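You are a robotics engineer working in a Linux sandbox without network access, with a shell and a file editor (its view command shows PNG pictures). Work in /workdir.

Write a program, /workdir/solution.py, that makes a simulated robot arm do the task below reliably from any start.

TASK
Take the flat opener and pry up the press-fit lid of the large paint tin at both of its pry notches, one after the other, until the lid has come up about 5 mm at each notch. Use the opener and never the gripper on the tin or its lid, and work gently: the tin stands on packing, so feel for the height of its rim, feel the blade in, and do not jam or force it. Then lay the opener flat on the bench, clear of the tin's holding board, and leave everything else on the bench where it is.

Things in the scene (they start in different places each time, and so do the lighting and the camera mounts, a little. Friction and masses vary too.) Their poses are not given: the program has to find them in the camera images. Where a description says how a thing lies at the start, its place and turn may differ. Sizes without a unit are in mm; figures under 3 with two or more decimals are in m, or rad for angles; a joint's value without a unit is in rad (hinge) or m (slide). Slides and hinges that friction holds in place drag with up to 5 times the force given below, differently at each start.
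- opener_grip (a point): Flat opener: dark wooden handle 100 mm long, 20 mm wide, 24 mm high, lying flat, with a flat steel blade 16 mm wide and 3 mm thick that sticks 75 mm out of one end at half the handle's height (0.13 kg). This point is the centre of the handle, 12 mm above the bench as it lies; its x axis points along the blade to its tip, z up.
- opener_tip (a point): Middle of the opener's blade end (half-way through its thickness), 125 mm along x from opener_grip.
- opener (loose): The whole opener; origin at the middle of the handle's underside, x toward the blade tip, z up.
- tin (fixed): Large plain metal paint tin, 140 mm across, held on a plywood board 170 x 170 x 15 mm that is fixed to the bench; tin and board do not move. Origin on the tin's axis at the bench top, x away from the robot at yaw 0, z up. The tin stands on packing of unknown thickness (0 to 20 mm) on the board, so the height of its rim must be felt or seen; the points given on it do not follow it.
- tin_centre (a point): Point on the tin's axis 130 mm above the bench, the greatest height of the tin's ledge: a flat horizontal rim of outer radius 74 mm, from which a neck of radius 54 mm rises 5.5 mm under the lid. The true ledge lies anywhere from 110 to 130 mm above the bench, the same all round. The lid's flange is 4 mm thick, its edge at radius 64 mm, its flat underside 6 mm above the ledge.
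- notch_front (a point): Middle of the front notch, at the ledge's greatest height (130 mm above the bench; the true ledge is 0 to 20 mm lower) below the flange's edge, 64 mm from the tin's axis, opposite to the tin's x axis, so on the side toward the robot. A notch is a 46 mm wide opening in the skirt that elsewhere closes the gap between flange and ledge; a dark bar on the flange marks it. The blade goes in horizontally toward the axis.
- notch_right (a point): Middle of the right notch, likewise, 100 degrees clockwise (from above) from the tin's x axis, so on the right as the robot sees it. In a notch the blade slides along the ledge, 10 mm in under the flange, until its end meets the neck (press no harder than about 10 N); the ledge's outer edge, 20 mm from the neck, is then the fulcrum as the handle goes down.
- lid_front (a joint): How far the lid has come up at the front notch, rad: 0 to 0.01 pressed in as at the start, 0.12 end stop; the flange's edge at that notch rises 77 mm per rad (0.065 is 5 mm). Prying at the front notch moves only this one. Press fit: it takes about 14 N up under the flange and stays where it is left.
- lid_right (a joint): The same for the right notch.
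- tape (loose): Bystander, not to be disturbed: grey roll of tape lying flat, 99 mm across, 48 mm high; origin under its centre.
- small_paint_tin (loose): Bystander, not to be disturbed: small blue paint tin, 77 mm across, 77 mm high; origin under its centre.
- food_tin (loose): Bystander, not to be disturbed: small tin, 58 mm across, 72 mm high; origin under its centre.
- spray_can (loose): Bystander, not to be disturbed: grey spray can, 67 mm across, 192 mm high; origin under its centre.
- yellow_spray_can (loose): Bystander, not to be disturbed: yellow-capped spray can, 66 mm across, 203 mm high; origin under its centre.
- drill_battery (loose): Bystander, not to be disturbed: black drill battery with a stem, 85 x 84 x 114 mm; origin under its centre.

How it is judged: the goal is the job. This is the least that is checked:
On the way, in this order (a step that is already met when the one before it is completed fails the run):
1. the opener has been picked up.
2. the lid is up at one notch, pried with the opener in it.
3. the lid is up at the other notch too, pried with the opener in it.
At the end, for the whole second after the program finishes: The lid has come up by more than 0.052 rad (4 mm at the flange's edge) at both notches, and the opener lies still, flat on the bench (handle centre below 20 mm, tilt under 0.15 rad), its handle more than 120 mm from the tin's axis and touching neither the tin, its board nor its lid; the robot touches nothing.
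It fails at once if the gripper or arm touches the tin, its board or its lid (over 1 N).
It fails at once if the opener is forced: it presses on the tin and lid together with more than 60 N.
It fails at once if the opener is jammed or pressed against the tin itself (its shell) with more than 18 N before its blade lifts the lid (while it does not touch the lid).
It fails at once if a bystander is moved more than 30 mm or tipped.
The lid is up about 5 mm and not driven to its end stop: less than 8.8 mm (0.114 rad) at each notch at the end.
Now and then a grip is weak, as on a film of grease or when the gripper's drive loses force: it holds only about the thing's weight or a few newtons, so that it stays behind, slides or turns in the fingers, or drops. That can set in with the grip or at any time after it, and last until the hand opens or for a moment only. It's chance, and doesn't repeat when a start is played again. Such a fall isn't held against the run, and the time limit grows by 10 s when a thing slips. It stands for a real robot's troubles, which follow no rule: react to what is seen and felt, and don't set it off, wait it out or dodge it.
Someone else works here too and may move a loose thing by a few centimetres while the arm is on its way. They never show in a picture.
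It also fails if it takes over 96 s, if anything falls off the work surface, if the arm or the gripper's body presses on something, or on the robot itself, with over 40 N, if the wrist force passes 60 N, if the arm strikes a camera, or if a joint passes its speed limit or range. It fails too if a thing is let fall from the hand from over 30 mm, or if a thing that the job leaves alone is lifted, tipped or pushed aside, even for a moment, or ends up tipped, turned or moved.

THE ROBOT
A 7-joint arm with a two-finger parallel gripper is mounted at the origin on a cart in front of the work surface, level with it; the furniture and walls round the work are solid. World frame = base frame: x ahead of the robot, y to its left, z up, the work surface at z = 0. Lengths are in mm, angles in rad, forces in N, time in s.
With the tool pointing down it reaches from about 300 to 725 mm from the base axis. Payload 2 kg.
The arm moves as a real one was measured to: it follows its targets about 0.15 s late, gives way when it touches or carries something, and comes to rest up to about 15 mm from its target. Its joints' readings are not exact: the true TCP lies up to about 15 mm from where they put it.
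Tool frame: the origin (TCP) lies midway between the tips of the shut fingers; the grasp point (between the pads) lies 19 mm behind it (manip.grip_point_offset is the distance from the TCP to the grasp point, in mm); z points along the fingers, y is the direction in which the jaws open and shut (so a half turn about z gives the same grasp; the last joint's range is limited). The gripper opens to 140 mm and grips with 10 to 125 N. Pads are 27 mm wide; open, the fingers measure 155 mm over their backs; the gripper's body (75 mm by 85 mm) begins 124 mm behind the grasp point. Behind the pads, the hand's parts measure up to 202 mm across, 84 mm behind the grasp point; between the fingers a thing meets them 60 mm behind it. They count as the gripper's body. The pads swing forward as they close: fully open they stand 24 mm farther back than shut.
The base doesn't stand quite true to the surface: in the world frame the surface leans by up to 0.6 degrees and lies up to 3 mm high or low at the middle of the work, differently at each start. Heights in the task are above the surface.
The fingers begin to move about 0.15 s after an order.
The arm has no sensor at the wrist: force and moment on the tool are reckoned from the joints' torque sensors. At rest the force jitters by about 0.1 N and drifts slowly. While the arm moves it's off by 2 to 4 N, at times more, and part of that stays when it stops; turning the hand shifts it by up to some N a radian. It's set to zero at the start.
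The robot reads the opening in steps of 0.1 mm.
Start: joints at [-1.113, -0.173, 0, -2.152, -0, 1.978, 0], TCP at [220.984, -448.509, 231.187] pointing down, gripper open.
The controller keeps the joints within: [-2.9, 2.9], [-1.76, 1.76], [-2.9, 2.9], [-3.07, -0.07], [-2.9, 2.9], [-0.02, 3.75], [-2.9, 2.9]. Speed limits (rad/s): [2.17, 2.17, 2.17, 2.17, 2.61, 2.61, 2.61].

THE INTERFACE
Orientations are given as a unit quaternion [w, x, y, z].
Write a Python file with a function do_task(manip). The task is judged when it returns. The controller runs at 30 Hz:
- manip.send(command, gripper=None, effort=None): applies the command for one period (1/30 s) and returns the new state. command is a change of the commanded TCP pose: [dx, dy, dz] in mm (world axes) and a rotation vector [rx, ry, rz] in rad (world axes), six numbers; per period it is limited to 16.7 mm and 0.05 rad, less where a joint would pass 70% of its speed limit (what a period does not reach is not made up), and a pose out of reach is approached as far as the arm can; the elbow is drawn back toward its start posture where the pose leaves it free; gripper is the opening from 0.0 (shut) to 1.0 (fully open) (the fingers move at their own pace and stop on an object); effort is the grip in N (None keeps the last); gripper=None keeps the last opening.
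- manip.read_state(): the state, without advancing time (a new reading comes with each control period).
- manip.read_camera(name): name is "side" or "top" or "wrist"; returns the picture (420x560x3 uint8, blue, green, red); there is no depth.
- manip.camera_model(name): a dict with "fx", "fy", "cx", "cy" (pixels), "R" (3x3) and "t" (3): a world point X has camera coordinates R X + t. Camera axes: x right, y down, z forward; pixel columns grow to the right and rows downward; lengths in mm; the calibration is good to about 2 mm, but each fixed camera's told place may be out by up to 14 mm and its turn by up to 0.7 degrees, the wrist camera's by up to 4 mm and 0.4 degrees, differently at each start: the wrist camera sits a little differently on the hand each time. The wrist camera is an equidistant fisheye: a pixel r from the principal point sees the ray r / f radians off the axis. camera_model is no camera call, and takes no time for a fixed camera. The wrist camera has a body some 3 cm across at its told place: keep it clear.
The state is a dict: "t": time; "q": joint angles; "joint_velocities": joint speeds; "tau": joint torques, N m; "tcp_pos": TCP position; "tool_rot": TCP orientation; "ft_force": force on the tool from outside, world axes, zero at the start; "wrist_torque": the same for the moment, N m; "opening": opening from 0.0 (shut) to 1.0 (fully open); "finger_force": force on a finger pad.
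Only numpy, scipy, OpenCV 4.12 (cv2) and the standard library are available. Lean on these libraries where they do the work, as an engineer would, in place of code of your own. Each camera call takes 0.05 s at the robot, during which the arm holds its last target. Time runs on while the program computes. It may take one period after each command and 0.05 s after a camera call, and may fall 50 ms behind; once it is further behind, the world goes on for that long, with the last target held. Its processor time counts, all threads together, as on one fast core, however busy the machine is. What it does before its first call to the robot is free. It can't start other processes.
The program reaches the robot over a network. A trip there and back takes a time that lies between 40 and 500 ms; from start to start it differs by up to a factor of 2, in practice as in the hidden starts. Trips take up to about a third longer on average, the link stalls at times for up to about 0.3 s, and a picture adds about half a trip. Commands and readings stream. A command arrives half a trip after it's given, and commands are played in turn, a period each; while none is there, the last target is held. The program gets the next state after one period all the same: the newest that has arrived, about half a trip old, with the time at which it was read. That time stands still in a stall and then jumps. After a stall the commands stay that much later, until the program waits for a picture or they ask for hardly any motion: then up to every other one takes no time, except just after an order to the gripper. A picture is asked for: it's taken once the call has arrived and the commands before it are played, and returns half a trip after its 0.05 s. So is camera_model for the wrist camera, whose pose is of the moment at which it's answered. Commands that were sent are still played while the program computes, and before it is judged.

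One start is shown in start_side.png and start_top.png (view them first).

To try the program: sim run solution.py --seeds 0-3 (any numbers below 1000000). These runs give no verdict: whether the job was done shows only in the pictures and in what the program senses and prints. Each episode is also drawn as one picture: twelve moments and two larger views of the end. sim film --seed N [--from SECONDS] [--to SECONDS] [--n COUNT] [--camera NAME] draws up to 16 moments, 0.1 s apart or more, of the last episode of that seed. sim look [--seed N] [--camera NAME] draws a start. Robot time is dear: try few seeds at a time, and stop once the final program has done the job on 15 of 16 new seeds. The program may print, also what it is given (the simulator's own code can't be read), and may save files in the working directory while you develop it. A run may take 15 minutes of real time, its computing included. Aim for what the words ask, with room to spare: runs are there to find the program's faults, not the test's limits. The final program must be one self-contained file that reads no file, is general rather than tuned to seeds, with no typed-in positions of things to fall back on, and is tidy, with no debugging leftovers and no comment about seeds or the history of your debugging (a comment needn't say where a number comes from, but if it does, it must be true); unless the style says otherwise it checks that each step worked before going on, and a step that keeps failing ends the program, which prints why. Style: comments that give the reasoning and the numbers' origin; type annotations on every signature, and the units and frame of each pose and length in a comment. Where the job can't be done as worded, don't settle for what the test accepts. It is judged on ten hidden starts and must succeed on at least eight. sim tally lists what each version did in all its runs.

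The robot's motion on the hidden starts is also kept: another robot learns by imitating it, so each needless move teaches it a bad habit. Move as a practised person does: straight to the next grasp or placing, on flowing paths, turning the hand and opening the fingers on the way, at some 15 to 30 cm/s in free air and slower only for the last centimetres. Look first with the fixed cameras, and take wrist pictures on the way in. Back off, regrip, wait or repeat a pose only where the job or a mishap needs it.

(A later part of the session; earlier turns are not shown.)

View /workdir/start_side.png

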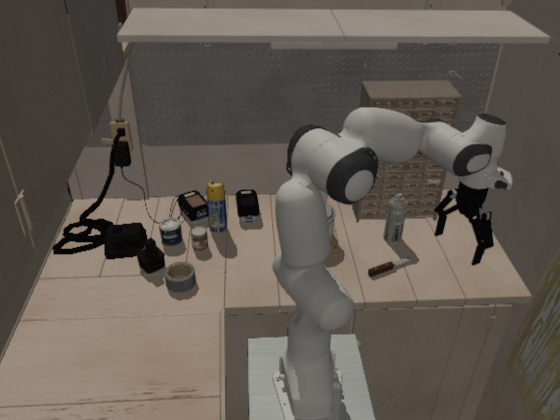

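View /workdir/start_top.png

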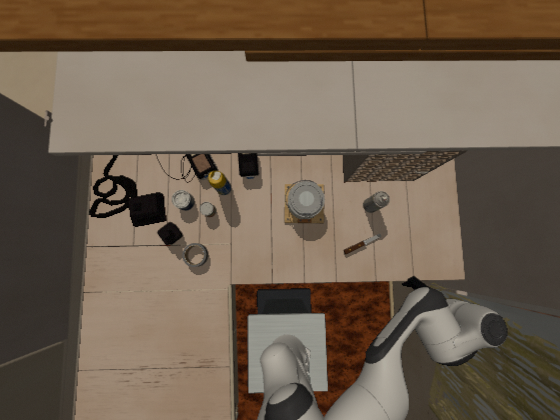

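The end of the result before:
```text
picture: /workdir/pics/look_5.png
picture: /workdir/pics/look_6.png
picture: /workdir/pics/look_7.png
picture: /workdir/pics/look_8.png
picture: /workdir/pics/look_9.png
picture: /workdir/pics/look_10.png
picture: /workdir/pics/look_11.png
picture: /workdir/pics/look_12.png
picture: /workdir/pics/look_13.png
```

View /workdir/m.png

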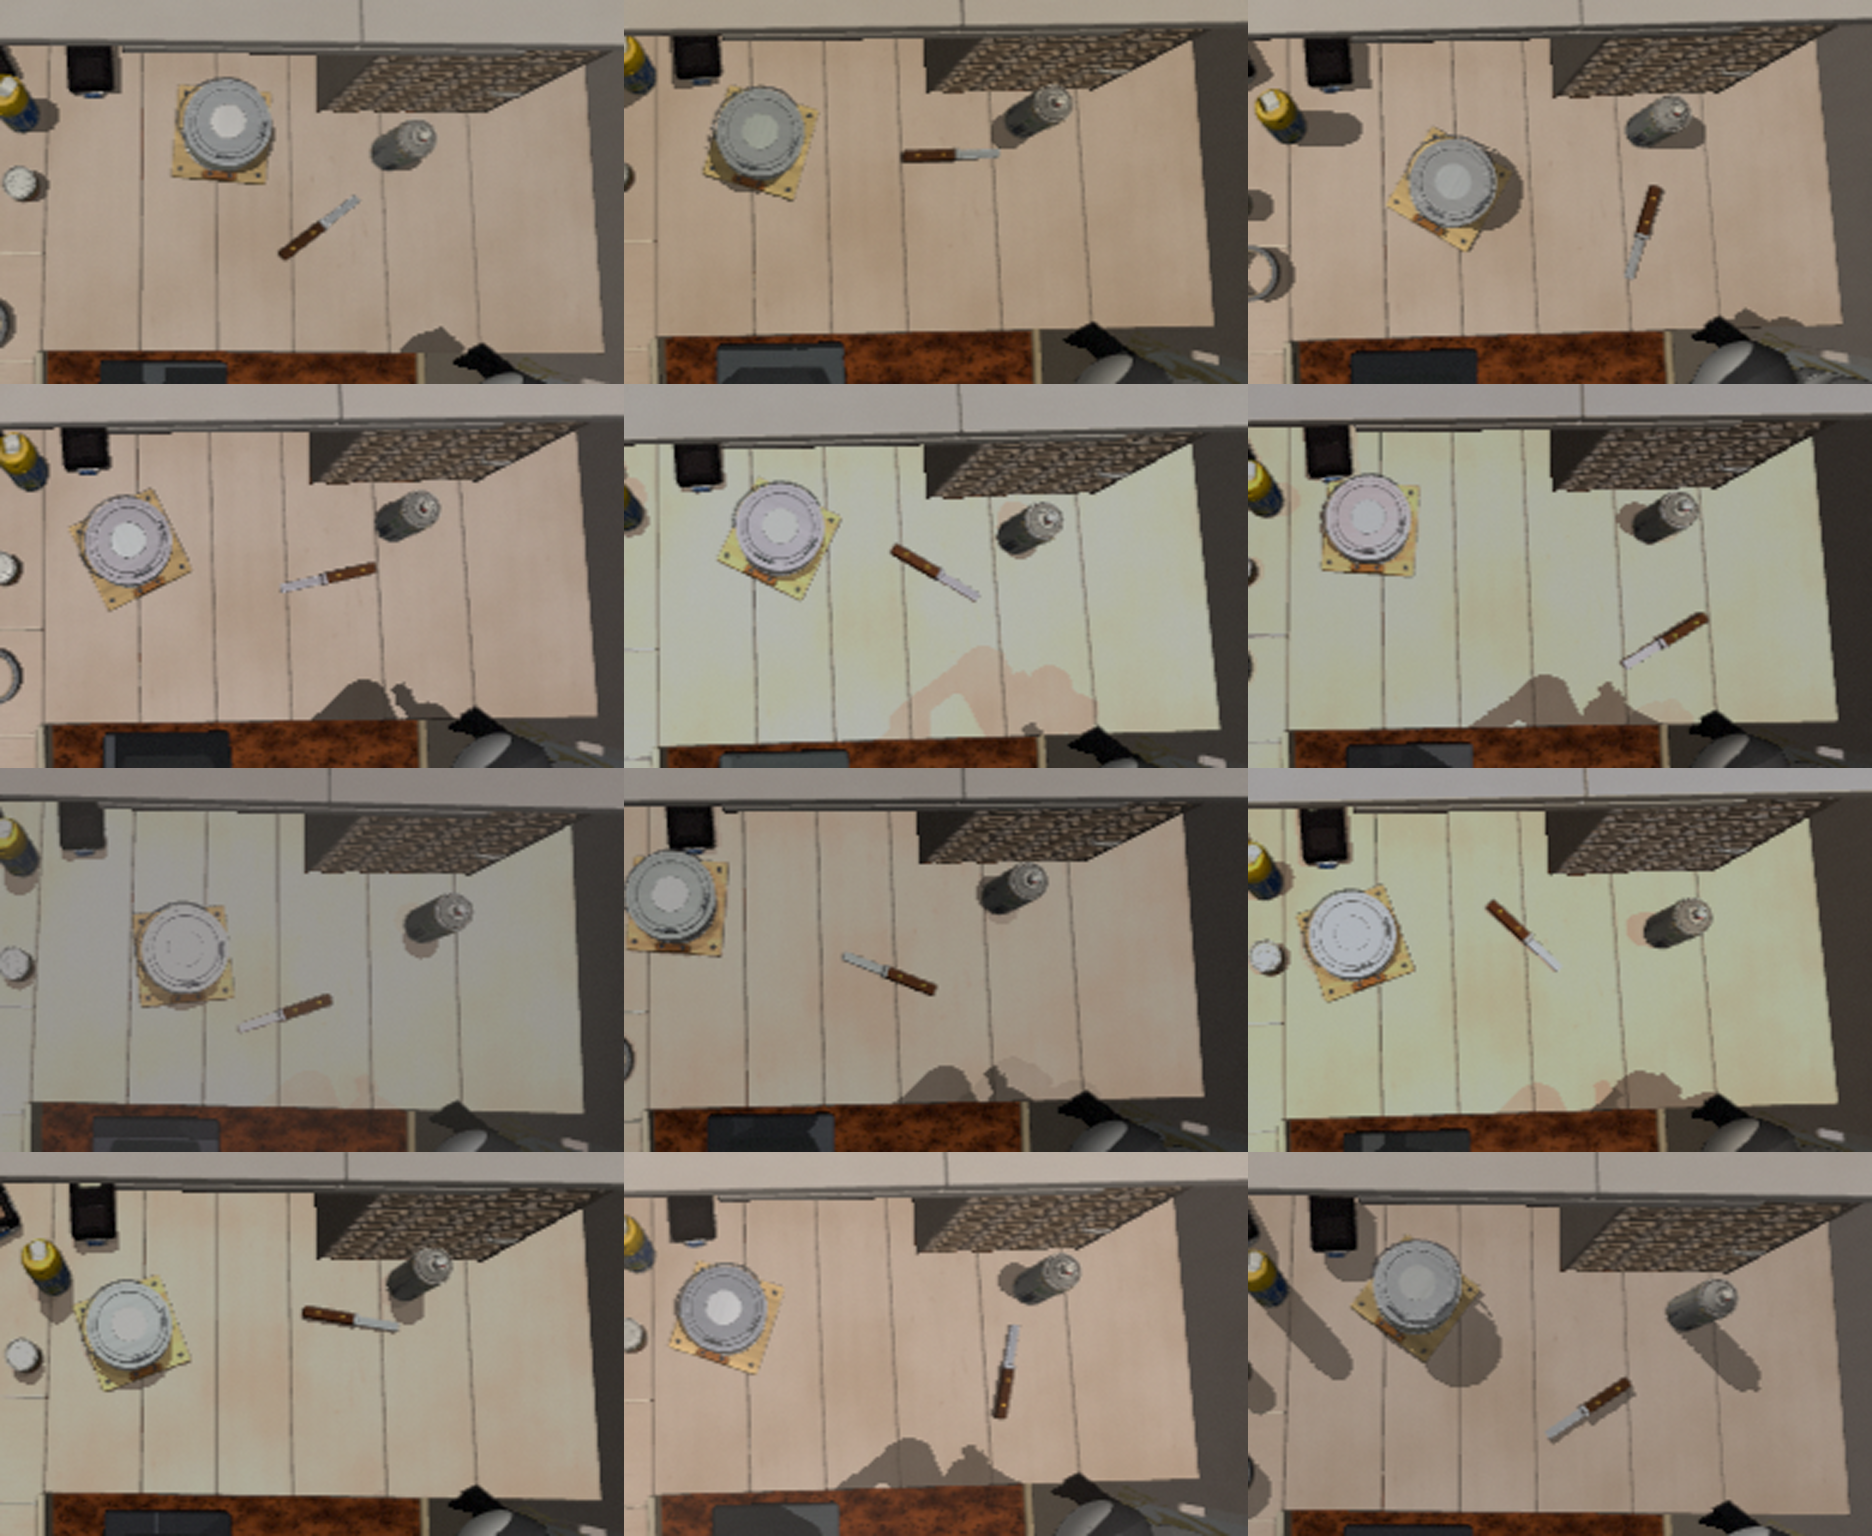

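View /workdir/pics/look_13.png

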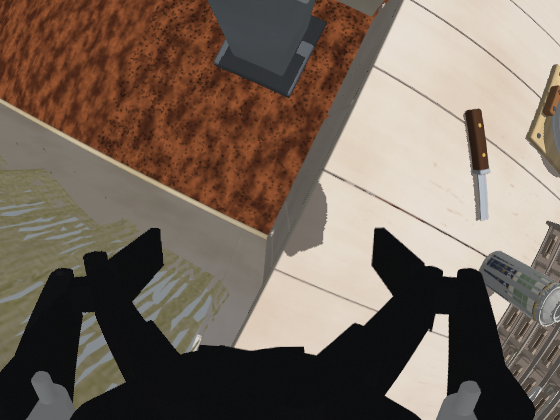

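```bash
cd /workdir; mkdir -p d; cat > p0.py <<'E'
import numpy as np, pickle, time,os
def do_task(m):
    np.set_printoptions(precision=4,suppress=True)
    s=m.read_state(); print(s)
    print([a for a in dir(m) if not a.startswith('_')], m.grip_point_offset)
    for c in ('top','side','wrist'):
        k=m.camera_model(c); print(c,k, -np.array(k['R']).T@k['t'], m.read_state()['t'])
        m.read_camera(c); print(m.read_state()['t'])
    for i in range(10):
        s=m.send([0]*6); print(s['t'],s['ft_force'],s['tcp_pos'])
    print(os.getcwd())
E
time sim run p0.py --seeds 0
```

```text
seed 0: ran (2.1 s)
  peaks (forces smoothed over 0.04 s; joint_speed as a share of its limit): {'wrist_N': 0.05, 'joint_speed': 0.0}
  printed:
    {'t': 0.0, 'q': array([-1.113 , -0.1708,  0.    , -2.1514, -0.    ,  1.9784,  0.    ]), 'joint_velocities': array([-0.0023, -0.001 , -0.0016,  0.0002,  0.0013,  0.0034,  0.0006]), 'tau': array([ -0.0709, -26.1375,  -0.2428,  24.2153,   0.6479,   2.6153,
            -0.0986]), 'tcp_pos': array([ 220.9432, -448.4061,  230.0265]), 'tool_rot': array([-0.0006,  0.8491, -0.5282, -0.001 ]), 'ft_force': array([0., 0., 0.]), 'wrist_torque': array([-0.0027, -0.0017, -0.0041]), 'finger_force': 0.0, 'opening': 1.0}
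    ['PlanningError', 'camera_model', 'grip_point_offset', 'read_camera', 'read_state', 'send'] 18.8
    top {'fx': 325.19063841845025, 'fy': 325.19063841845025, 'cx': 282.15537645016735, 'cy': 206.60319664716914, 'R': array([[-0.0031, -1.    , -0.0041],
           [-0.9895,  0.0036, -0.1446],
           [ 0.1446,  0.0036, -0.9895]]), 't': array([  43.0715,  614.2751, 1335.7077])} [ 414.8424   36.0308 1410.6423] 0.0
    0.1
    side {'fx': 544.1959313988623, 'fy': 544.1959313988623, 'cx': 283.8052609029111, 'cy': 214.05143035260028, 'R': array([[-0.0969, -0.995 , -0.025 ],
           [-0.5789,  0.0768, -0.8118],
           [ 0.8096, -0.0642, -0.5834]]), 't': array([  74.6157,  404.4492, 1489.9317])} [-964.9626  138.8613 1199.4198] 0.1
    0.225
    wrist {'fx': 327.03621753749997, 'fy': 327.03621753749997, 'cx': 280.17756787519335, 'cy': 205.55883665651984, 'R': array([[ 0.8969,  0.4422, -0.0005],
           [ 0.4335, -0.8791,  0.198 ],
           [ 0.0871, -0.1778, -0.9802]]), 't': array([  -9.2301, -516.1694,  357.9342])} [ 200.848  -386.0398  453.0632] 0.2833
    0.4083
    0.4417 [-0.1872 -0.3149  0.0332] [ 220.9534 -448.4233  230.0167]
    0.475 [-0.0865 -0.3626 -0.1216] [ 220.9339 -448.4476  230.0362]
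    0.5083 [-0.0931 -0.3403 -0.0975] [ 220.8881 -448.4229  230.0008]
    0.5417 [-0.115  -0.3628 -0.012 ] [ 220.9197 -448.4345  230.0258]
    0.575 [-0.0741 -0.2948 -0.1299] [ 220.9143 -448.4275  230.0332]
    0.6083 [-0.0072 -0.3419  0.0242] [ 220.9357 -448.4346  230.0238]
    0.6417 [-0.0748 -0.3772  0.0299] [ 220.9613 -448.4089  230.0236]
    0.675 [-0.0618 -0.3488  0.0056] [ 220.9235 -448.4353  230.0114]
    0.7083 [-0.0979 -0.3991 -0.0584] [ 220.9616 -448.4393  230.0566]
    0.7417 [ 0.0015 -0.2874 -0.1706] [ 220.9662 -448.4178  230.0215]
    /workdir
seed 0 drawn, picture: /workdir/pics/film_1_0.png
1 run

real	0m16.284s
user	0m0.033s
sys	0m0.009s
```

```bash
cd /workdir; cat > kin.py <<'E'
import numpy as np
from scipy.spatial.transform import Rotation as Rot
DH=[(0,333,0),(0,0,-np.pi/2),(0,316,np.pi/2),(82.5,0,np.pi/2),(-82.5,384,-np.pi/2),(0,0,np.pi/2),(88,0,np.pi/2)]
def frames(q,L=351.):
    T=np.eye(4);o=[]
    for (a,d,al),t in zip(DH,q):
        c,s,ca,sa=np.cos(t),np.sin(t),np.cos(al),np.sin(al)
        T=T@np.array([[c,-s,0,a],[s*ca,c*ca,-sa,-d*sa],[s*sa,c*sa,ca,d*ca],[0,0,0,1]]);o.append(T)
    E=np.eye(4);E[2,3]=L;o.append(T@E);return o
Q0=np.array([-1.113,-0.173,0,-2.152,0,1.978,0])
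def jac(q):
    F=frames(q);p=F[-1][:3,3]
    return np.array([np.r_[np.cross(f[:3,2],p-f[:3,3])/1000,f[:3,2]] for f in F[:7]]).T
def ik(p,R,q=None):
    q=Q0.copy() if q is None else q.copy()
    for i in range(200):
        T=frames(q)[-1];e=np.r_[(p-T[:3,3])/1000,Rot.from_matrix(R@T[:3,:3].T).as_rotvec()]
        J=jac(q);Ji=np.linalg.pinv(J);d=Ji@e
        n=np.zeros(7);n[2]=-q[2]
        d+=(np.eye(7)-Ji@J)@n*.5
        q+=d/max(1,np.abs(d).max()/.2)
    return q
if __name__=='__main__':
    np.set_printoptions(precision=2,suppress=True)
    print(frames(Q0,0)[-1])
    for x in (260,300,340,380):
      for lean in (-25,-12,0,12,25):
        R=Rot.from_euler('y',lean,degrees=True).as_matrix()@np.diag([1,-1,-1.])
        print(x,lean,ik(np.array([x,0,110.]),R,np.array([0,0,0,-2.5,0,2.5,0])))
E
python3 kin.py
python3 - <<'E'
import numpy as np
R=np.array([[-0.0031, -1.    , -0.0041],[-0.9895,  0.0036, -0.1446],[ 0.1446,  0.0036, -0.9895]]);C=np.array([414.8,36,1410.6])
def bp(u,v,z):
    d=R.T@np.array([(u-282.2)/325.2,(v-206.6)/325.2,1]);return (C+d*(z-C[2])/d[2]).round()
def f(x,y,z): return bp((x%624)/2.4+220,(y%384)/2.4+140,z)
for p in [(227,120),(758,130),(1452,181),(127,539),(779,525),(1366,516),(183,948),(670,893),(1352,932),(128,1324),(724,1307),(1417,1281)]: print('tin',f(*p,130))
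for p in [(303,242),(928,156),(1650,211),(351,574),(914,559),(1684,629),(308,1006),(911,981),(1508,919),(329,1315),(1004,1391),(1609,1393)]: print('op',f(*p,24))
for p in [(390,152),(1021,124),(1644,128),(394,523),(1018,539),(424,925),(1685,1314)]: print('can',f(*p,0))
print(f(320,112,0),f(490,112,0),f(420,352,0),f(603,352,0), f(300,42,0))
E
```

```text
[[   0.44   -0.9    -0.    221.02]
 [  -0.9    -0.44    0.   -448.58]
 [  -0.      0.     -1.    581.68]
 [   0.      0.      0.      1.  ]]
260 -25 [ 0.   -2.69  0.   -3.58  0.    1.32 -0.  ]
260 -12 [ 0.   -1.34  0.   -3.25 -0.    2.12  0.  ]
260 0 [ 0.   -0.91  0.   -3.03  0.    2.12  0.  ]
260 12 [ 0.   -0.59  0.   -2.82  0.    2.02  0.  ]
260 25 [ 0.   -0.29 -0.   -2.59  0.    1.86  0.  ]
300 -25 [ 0.   -1.64  0.   -3.43 -0.    2.23  0.  ]
300 -12 [ 0.   -1.03  0.   -3.16  0.    2.33  0.  ]
300 0 [ 0.   -0.71  0.   -2.93  0.    2.22  0.  ]
300 12 [ 0.   -0.44 -0.   -2.71  0.    2.06  0.  ]
300 25 [ 0.   -0.17  0.   -2.47  0.    1.86  0.  ]
340 -25 [ 0.   -1.13  0.   -3.31 -0.    2.62  0.  ]
340 -12 [ 0.   -0.8   0.   -3.05  0.    2.46  0.  ]
340 0 [ 0.   -0.55  0.   -2.82  0.    2.27  0.  ]
340 12 [ 0.   -0.31 -0.   -2.59  0.    2.07  0.  ]
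340 25 [ 0.   -0.06  0.   -2.34  0.    1.85  0.  ]
380 -25 [ 0.   -0.82  0.   -3.19  0.    2.81  0.  ]
380 -12 [ 0.   -0.61 -0.   -2.94  0.    2.54  0.  ]
380 0 [ 0.   -0.41 -0.   -2.71  0.    2.3   0.  ]
380 12 [ 0.   -0.19 -0.   -2.47  0.    2.07  0.  ]
380 25 [ 0.    0.05 -0.   -2.2   0.    1.82  0.  ]
tin [669. -89. 130.]
tin [652.  66. 130.]
tin [566. -50. 130.]
tin [610.  78. 130.]
tin [634.  31. 130.]
tin [649.  93. 130.]
tin [568. -15. 130.]
tin [661. 213. 130.]
tin [595. 116. 130.]
tin [582.  76. 130.]
tin [610. 122. 130.]
tin [654.   8. 130.]
op [ 470. -230.   24.]
op [ 623. -237.   24.]
op [ 524. -408.   24.]
op [ 562. -319.   24.]
op [ 589. -211.   24.]
op [ 464. -464.   24.]
op [ 477. -239.   24.]
op [ 521. -203.   24.]
op [ 633. -158.   24.]
op [ 611. -281.   24.]
op [ 475. -366.   24.]
op [ 471. -333.   24.]
can [ 634. -399.    0.]
can [ 686. -414.    0.]
can [ 678. -412.    0.]
can [ 658. -407.    0.]
can [ 628. -406.    0.]
can [ 624. -460.    0.]
can [ 615. -483.    0.]
[ 709. -273.    0.] [ 708. -586.    0.] [ 277. -434.    0.] [ 276. -756.    0.] [ 842. -241.    0.]
```

```bash
cd /workdir; mkdir -p top; for i in $(seq 0 11); do cp pics/look_$((i+1)).png top/$i.png; done; time (for s in $(seq 12 47); do f=$(sim look --seed $s --camera top | sed 's/picture: //'); cp $f top/$s.png; done); python3 -c "
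import cv2,numpy as np
ims=[cv2.resize(cv2.imread(f'top/{i}.png')[140:290,200:440],None,fx=1.35,fy=1.35,interpolation=cv2.INTER_CUBIC) for i in range(12,48)]
cv2.imwrite('m.png',np.vstack([np.hstack(ims[i:i+6]) for i in range(0,36,6)]))"
```

View /workdir/m.png

```text

real	3m43.062s
user	0m1.713s
sys	0m0.767s
```

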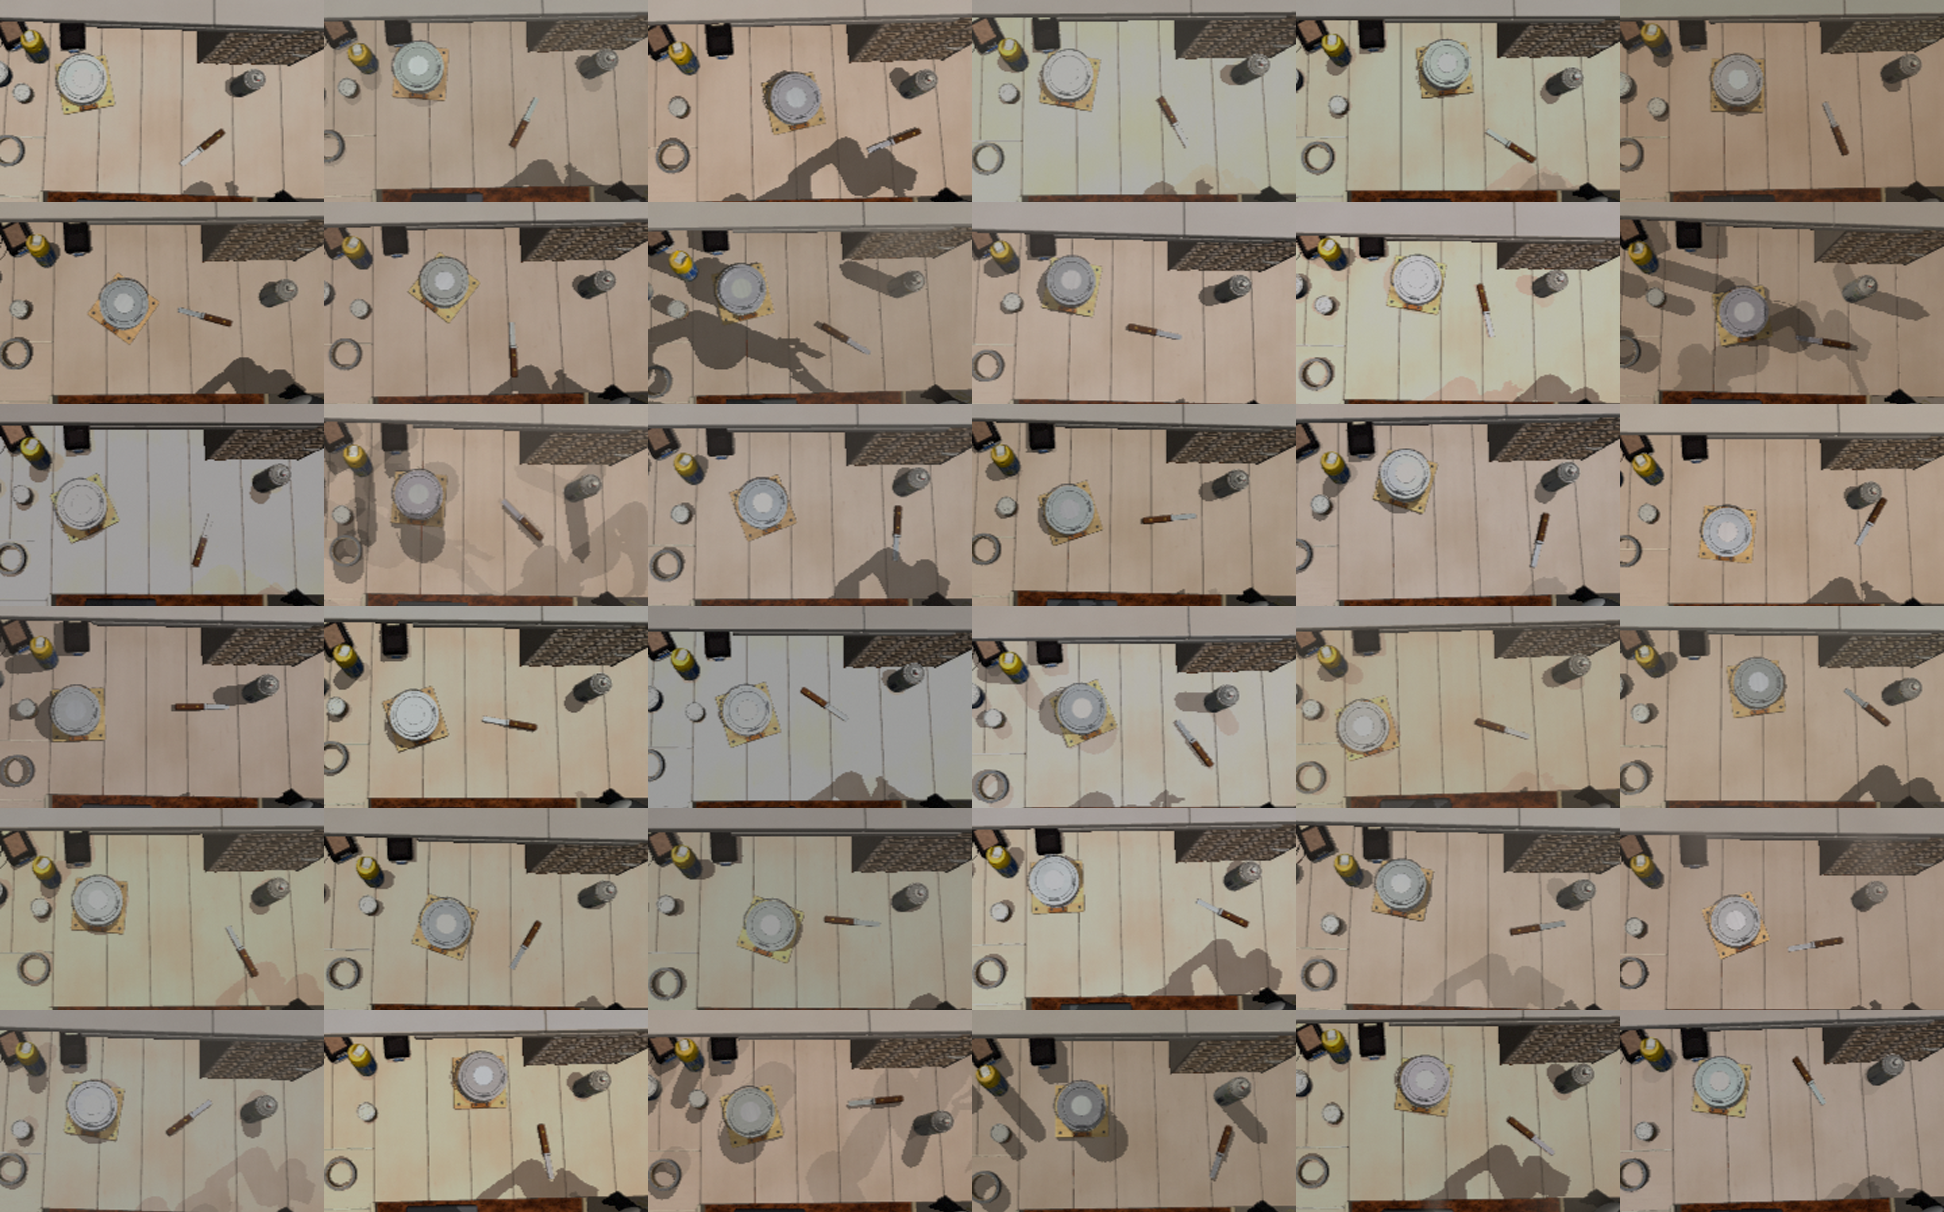

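```bash
cd /workdir; cat > lib0.py <<'E'
import numpy as np, pickle, cv2
from scipy.spatial.transform import Rotation as Rot
def Rq(q): return Rot.from_quat([q[1],q[2],q[3],q[0]])
def hand(yaw,lean): return Rot.from_euler('ZYX',[yaw,lean,np.pi])
class A:
    def __init__(s,m):
        s.m=m;s.s=m.read_state();s.p=np.array(s.s['tcp_pos']);s.R=Rq(s.s['tool_rot']);s.log=[];s.pics=[];s.tag=''
    def step(s,p,R,**k):
        s.s=s.m.send(list(p-s.p)+list((R*s.R.inv()).as_rotvec()),**k);s.p=np.array(p,float);s.R=R
        s.log.append(dict(s.s,cp=s.p.copy(),cR=R.as_quat(),tag=s.tag))
    def go(s,p,R=None,T=2,lin=False,**k):
        p=np.array(p,float);R=s.R if R is None else R;p0,R0=s.p.copy(),s.R;rv=(R*R0.inv()).as_rotvec();n=int(T*30)
        for i in range(1,n+1):
            u=i/n
            if not lin:u=u*u*(3-2*u)
            s.step(p0+(p-p0)*u,Rot.from_rotvec(rv*u)*R0,**k)
    def wait(s,T,**k): s.go(s.p,None,T,**k)
    def pic(s,c='wrist'):
        im=s.m.read_camera(c);k=s.m.camera_model(c);s.pics.append((c,im,k,s.m.read_state()));return im,k
    def save(s,f): pickle.dump((s.log,s.pics),open(f,'wb'))
E
cat lib0.py > p1.py; cat >> p1.py <<'E'
def do_task(m):
    a=A(m);a.pic('top');a.pic('side');a.pic()
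    a.tag='fast';a.go([470,-230,130],hand(-0.93,0.3),2,gripper=0.4);a.wait(1);a.pic()
    a.tag='fast2';a.go([440,-60,80],hand(0,0.3),1.5,gripper=0.14);a.wait(1);a.pic()
    for v,d in((10,20),(4,12)):
      for ax in (2,0):
        a.tag=f'{v}_{ax}'
        e=np.eye(3)[ax]*d
        a.go(a.p-e,T=d/v,lin=True);a.wait(.5);a.go(a.p+e,T=d/v,lin=True);a.wait(.5)
    a.tag='down';a.go([440,-60,25],T=1);a.wait(.5)
    a.tag='touch';f0=a.s['ft_force'][2]
    for i in range(200):
        a.step(a.p+[0,0,-10/30],a.R)
        if a.s['ft_force'][2]-f0>15:break
    a.wait(1);a.tag='up';a.go(a.p+[0,0,30],T=3,lin=True);a.wait(.5)
    a.save('d/e1.pk')
E
sim run p1.py --seeds 0
cat > plot.py <<'E'
import numpy as np,cv2
def plot(rows,t,fn,tags=None,W=1800,H=230):
    out=[]
    for name,Y in rows:
        Y=np.array(Y,float).reshape(len(t),-1);im=np.full((H,W,3),255,np.uint8)
        lo,hi=np.nanmin(Y),np.nanmax(Y);hi+=1e-9
        X=60+(t-t[0])/(t[-1]-t[0])*(W-70);f=lambda y:H-15-(y-lo)/(hi-lo)*(H-30)
        st=10**np.floor(np.log10((hi-lo)/3));st*= 1 if (hi-lo)/st<9 else 2 if (hi-lo)/st<18 else 5
        for g in np.arange(np.ceil(lo/st)*st,hi,st):
            cv2.line(im,(60,int(f(g))),(W,int(f(g))),(225,225,225));cv2.putText(im,f'{g:.4g}',(0,int(f(g))+4),0,.4,(0,0,0))
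        for g in range(int(np.ceil(t[0])),int(t[-1])+1):
            x=int(np.interp(g,t,X));cv2.line(im,(x,0),(x,H),(235,235,235));cv2.putText(im,str(g),(x,H-2),0,.35,(0,0,0))
        if tags is not None:
            for i in range(len(t)):
                if i==0 or tags[i]!=tags[i-1]:
                    cv2.line(im,(int(X[i]),0),(int(X[i]),H),(150,150,150));cv2.putText(im,tags[i],(int(X[i])+2,24),0,.4,(120,0,120))
        for j in range(Y.shape[1]):
            cv2.polylines(im,[np.c_[X*16,f(Y[:,j])*16].astype(np.int32)],False,[(0,0,220),(0,150,0),(220,0,0),(0,0,0),(0,160,220),(200,0,200),(200,200,0)][j%7],1,cv2.LINE_AA,4)
        cv2.putText(im,name,(70,12),0,.5,(0,0,0));out.append(im)
    cv2.imwrite(fn,np.vstack(out))
E
cat > v1.py <<'E'
from plot import *;from lib0 import *
L,P=pickle.load(open('d/e1.pk','rb'));g=lambda k:np.array([l[k] for l in L]);t=g('t')
er=np.array([(Rq(l['tool_rot'])*Rot.from_quat(l['cR']).inv()).as_rotvec() for l in L])
p=g('tcp_pos')
plot([('pos err',np.clip(p-g('cp'),-20,20)),('pos',np.clip(p-[440,-60,80],-25,10)),('rot err',np.clip(er,-.06,.06)),('F',g('ft_force')),('M',g('wrist_torque')),('z',np.clip(p[:,2],-30,30))],t,'m.png',g('tag'))
cv2.imwrite('m2.png',np.hstack([p[1] for p in P[3:]]))
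for c,im,k,s in P[2:]:
    R=Rq(s['tool_rot']).as_matrix();print(R.T@(-k['R'].T@k['t']-s['tcp_pos']),Rot.from_matrix(k['R']@R).as_rotvec(),s['opening'])
E
python3 v1.py
```

View /workdir/m.png

View /workdir/m2.png

```text
seed 0: ran (41.13 s)
  peaks (forces smoothed over 0.04 s; joint_speed as a share of its limit): {'wrist_N': 17.31, 'joint_speed': 0.19}
seed 0 drawn, picture: /workdir/pics/film_2_0.png
1 run
[ -65.34724201   -9.58034889 -222.90417604] [ 0.15862508 -0.15793179  1.56531026] 1.0
[ -65.33101234   -9.53401727 -222.89898623] [ 0.15862044 -0.15794216  1.56522147] 0.39999999999999997
[ -65.32646958   -9.5615708  -222.88929891] [ 0.15863193 -0.15789196  1.56529521] 0.1401785714285714
```

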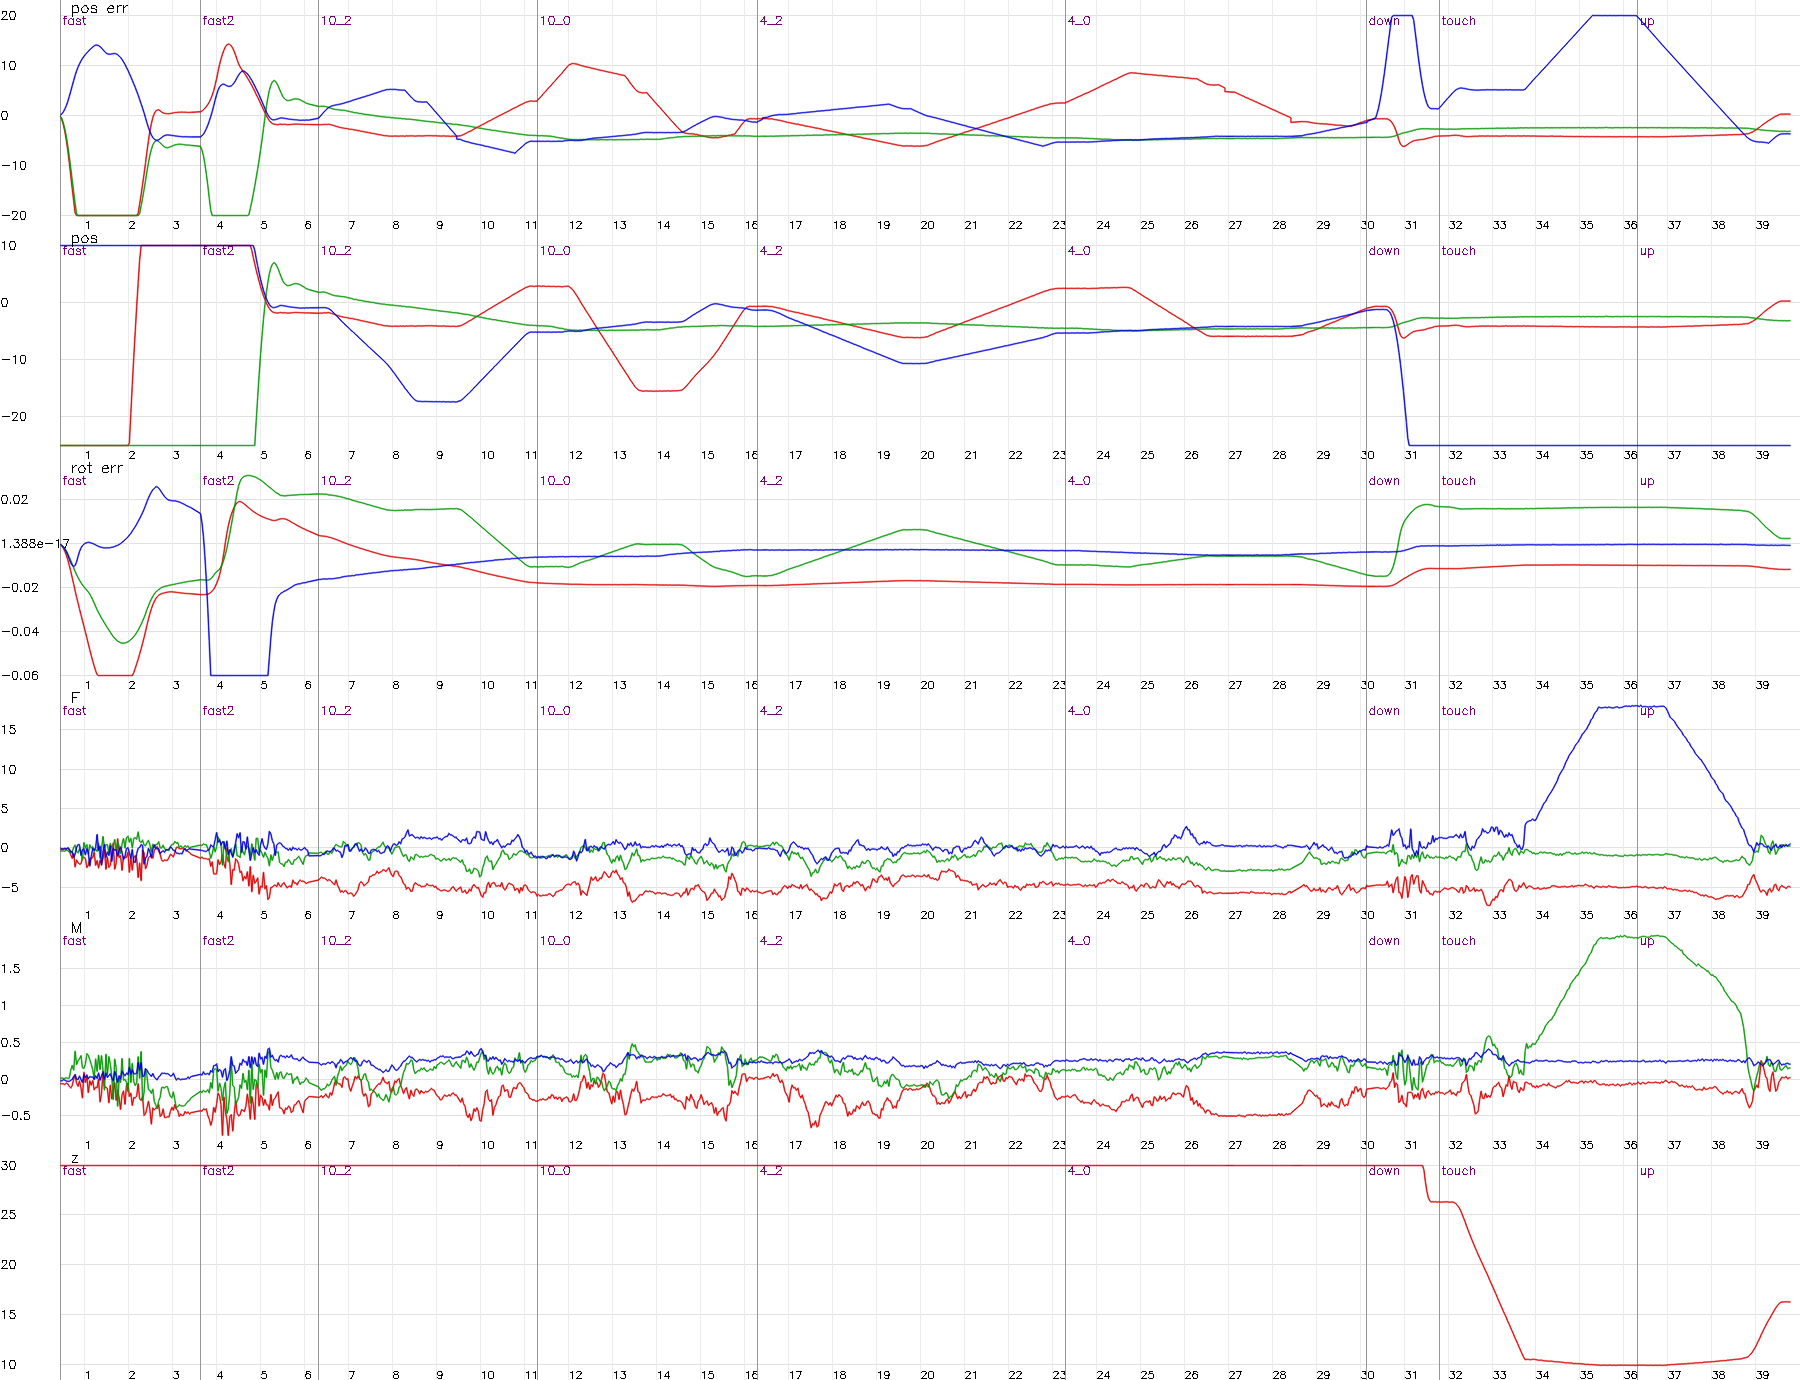

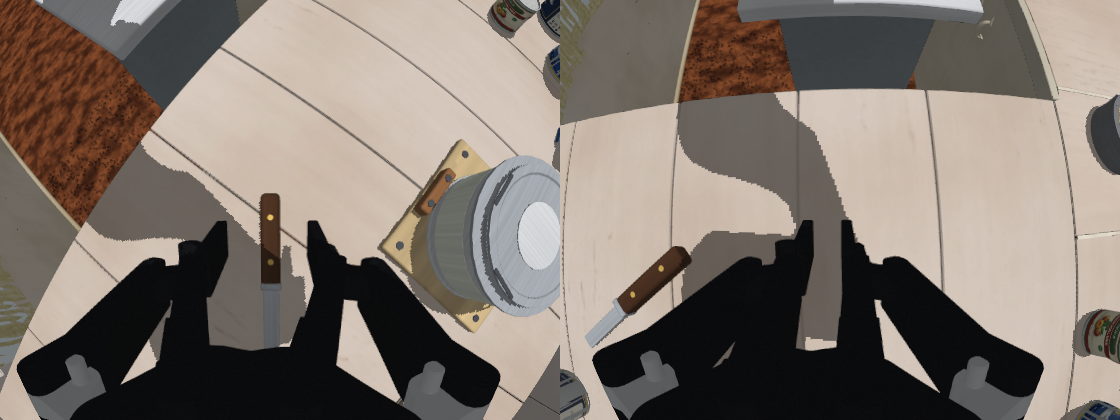

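```bash
cd /workdir; cat lib0.py > p2.py; cat >> p2.py <<'E'
def do_task(m):
    a=A(m);a.pic('top');a.pic('side');a.pic()
    f='d/s_%d.pk'%int(a.pics[0][1].sum());a.save(f);print(f)
E
time sim run p2.py --seeds 8,14,19,20,23,24,25,29,32,34,44,47 > o.txt; python3 - <<'E'
import re,os
for s,f in re.findall(r'seed (\d+): ran.*?(d/s_\d+.pk)',open('o.txt').read(),re.S): os.rename(f,f'd/st{s}.pk');print(s)
E
python3 - <<'E'
import pickle,cv2,numpy as np
o=[]
for s in (8,14,19,20,23,24,25,29,32,34,44,47):
    L,P=pickle.load(open(f'd/st{s}.pk','rb'))
    r=lambda im:cv2.resize(im,(int(im.shape[1]*300/im.shape[0]),300),interpolation=cv2.INTER_CUBIC)
    o.append(np.hstack([r(P[0][1][160:280,320:420]),r(P[1][1][190:310,330:430]),r(P[2][1][0:320,410:560])]))
    R=__import__('lib0').Rq(P[2][3]['tool_rot']).as_matrix();k=P[2][2];print(s,R.T@(-k['R'].T@k['t']-P[2][3]['tcp_pos']),k['fx'],P[0][3]['t'],(-P[0][2]['R'].T@P[0][2]['t']).round())
cv2.imwrite('m.png',np.vstack([np.hstack(o[i:i+3]) for i in range(0,12,3)]))
E
```

View /workdir/m.png

```text
8
14
19
20
23
24
25
29
32
34
44
47
8 [ -65.32913251   -9.54147702 -222.89249984] 327.03621753749997 0.125 [ 389.   36. 1423.]
14 [ -65.31445082   -9.53189088 -222.91959315] 327.03621753749997 0.1083 [ 377.   40. 1398.]
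19 [ -65.31433151   -9.53814208 -222.90806127] 327.03621753749997 0.1333 [ 386.   20. 1422.]
20 [ -65.34398904   -9.56922674 -222.882782  ] 327.03621753749997 0.1083 [ 407.   47. 1430.]
23 [ -65.32364404   -9.54927649 -222.87856845] 327.03621753749997 0.1 [ 386.   35. 1429.]
24 [ -65.33951518   -9.5501718  -222.91021828] 327.03621753749997 0.1167 [ 395.   26. 1403.]
25 [ -65.32998108   -9.53299185 -222.91056756] 327.03621753749997 0.1167 [ 399.   48. 1416.]
29 [ -65.32895874   -9.55122258 -222.89298307] 327.03621753749997 0.1167 [ 412.   40. 1409.]
32 [ -65.33262634   -9.57209203 -222.89824872] 327.03621753749997 0.1 [ 397.   48. 1426.]
34 [ -65.326278     -9.52304088 -222.91396481] 327.03621753749997 0.1417 [ 405.   20. 1409.]
44 [ -65.33989112   -9.52742061 -222.88385567] 327.03621753749997 0.1 [ 406.   32. 1407.]
47 [ -65.32343887   -9.53609095 -222.90049032] 327.03621753749997 0.1 [ 400.   25. 1404.]

real	0m34.734s
user	0m0.034s
sys	0m0.010s
```

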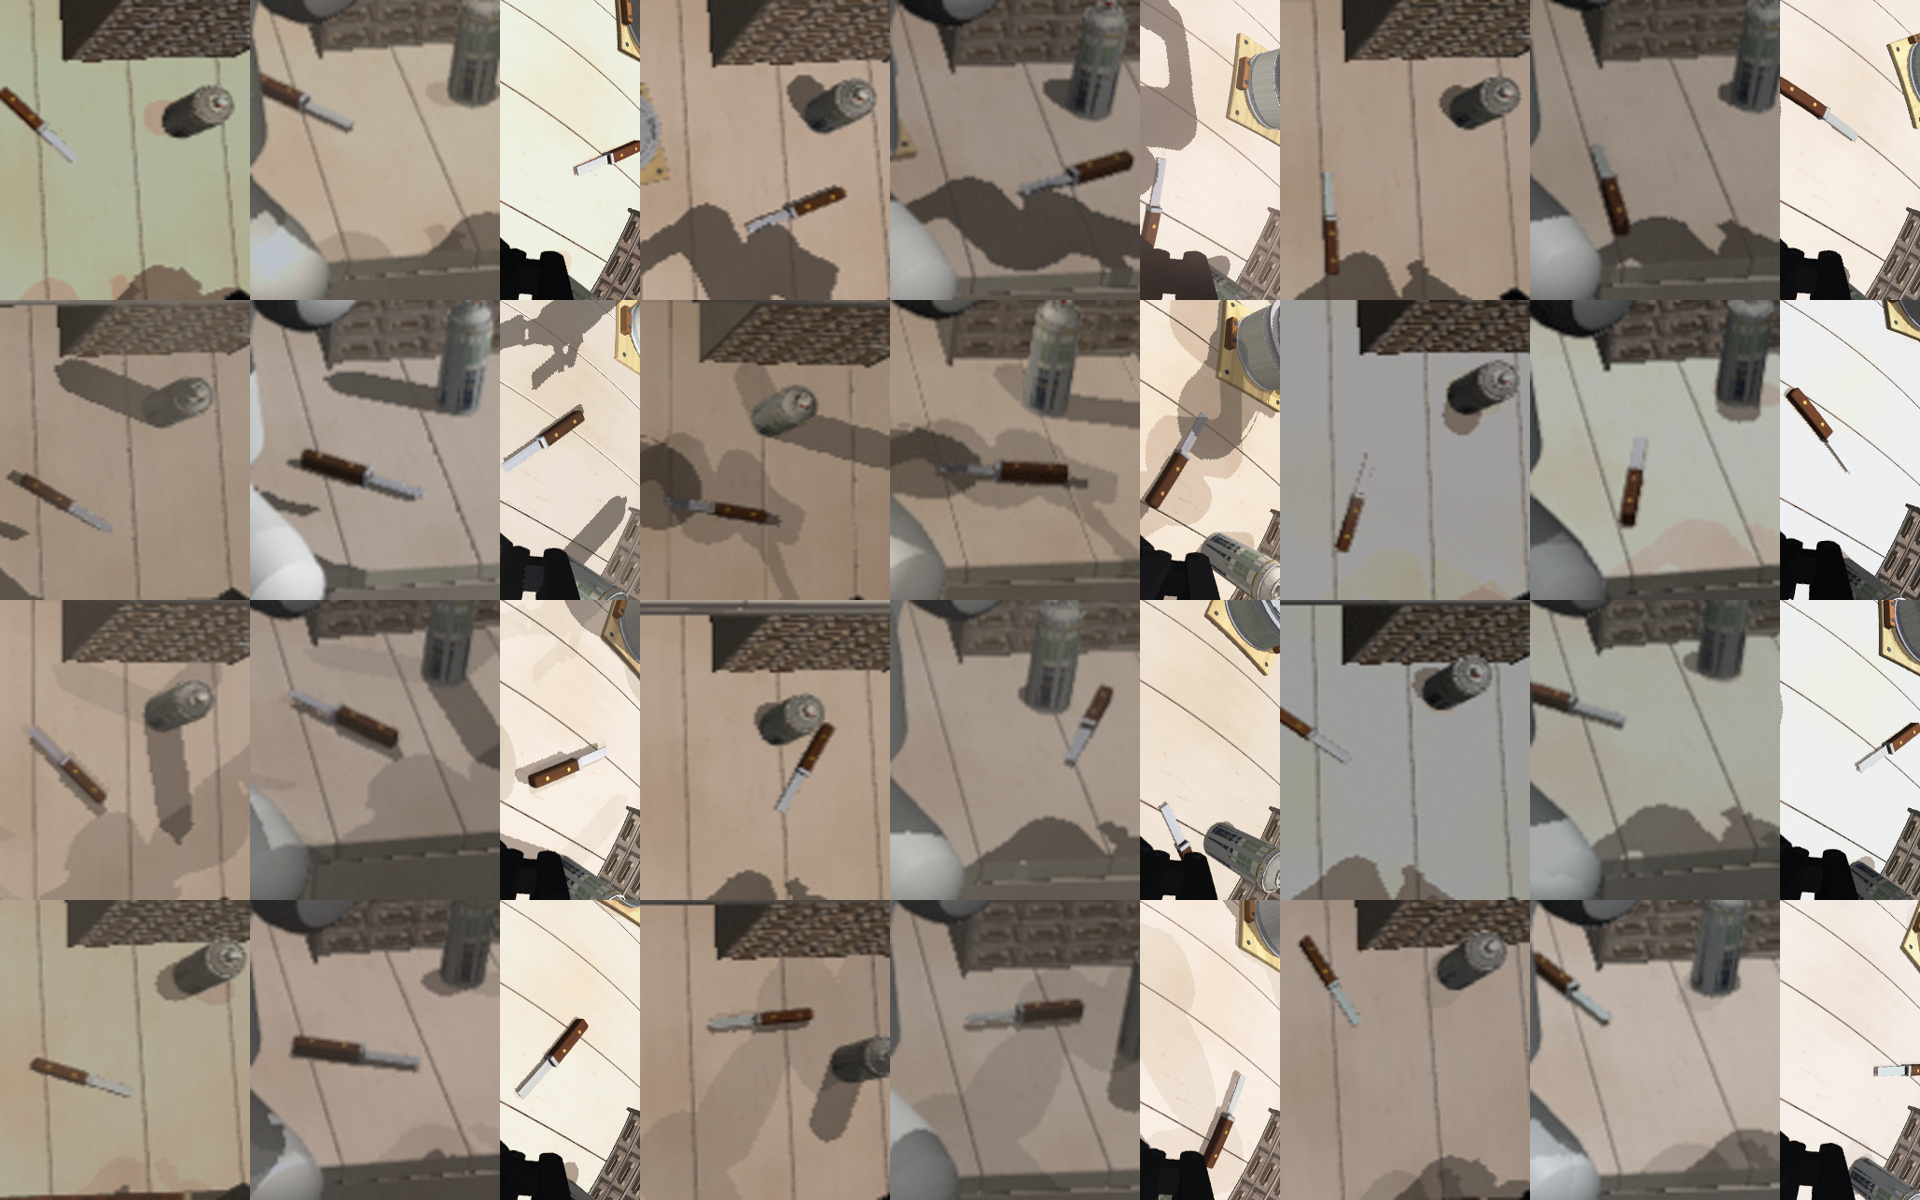

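```bash
cd /workdir; python3 - <<'E'
import pickle,cv2,numpy as np
L,P=pickle.load(open('d/e1.pk','rb'))
a=cv2.resize(P[3][1][130:340,370:560],None,fx=5,fy=5,interpolation=cv2.INTER_CUBIC)
z=lambda s,x,y:cv2.resize(cv2.imread(f'top/{s}.png')[y-35:y+35,x-35:x+35],None,fx=7.5,fy=7.5,interpolation=cv2.INTER_CUBIC)
b=np.vstack([np.hstack([z(18,292,217),z(24,261,217)]),np.hstack([z(23,292,223),z(19,290,200)])])
cv2.imwrite('m.png',np.hstack([a,b]))
E
```

View /workdir/m.png

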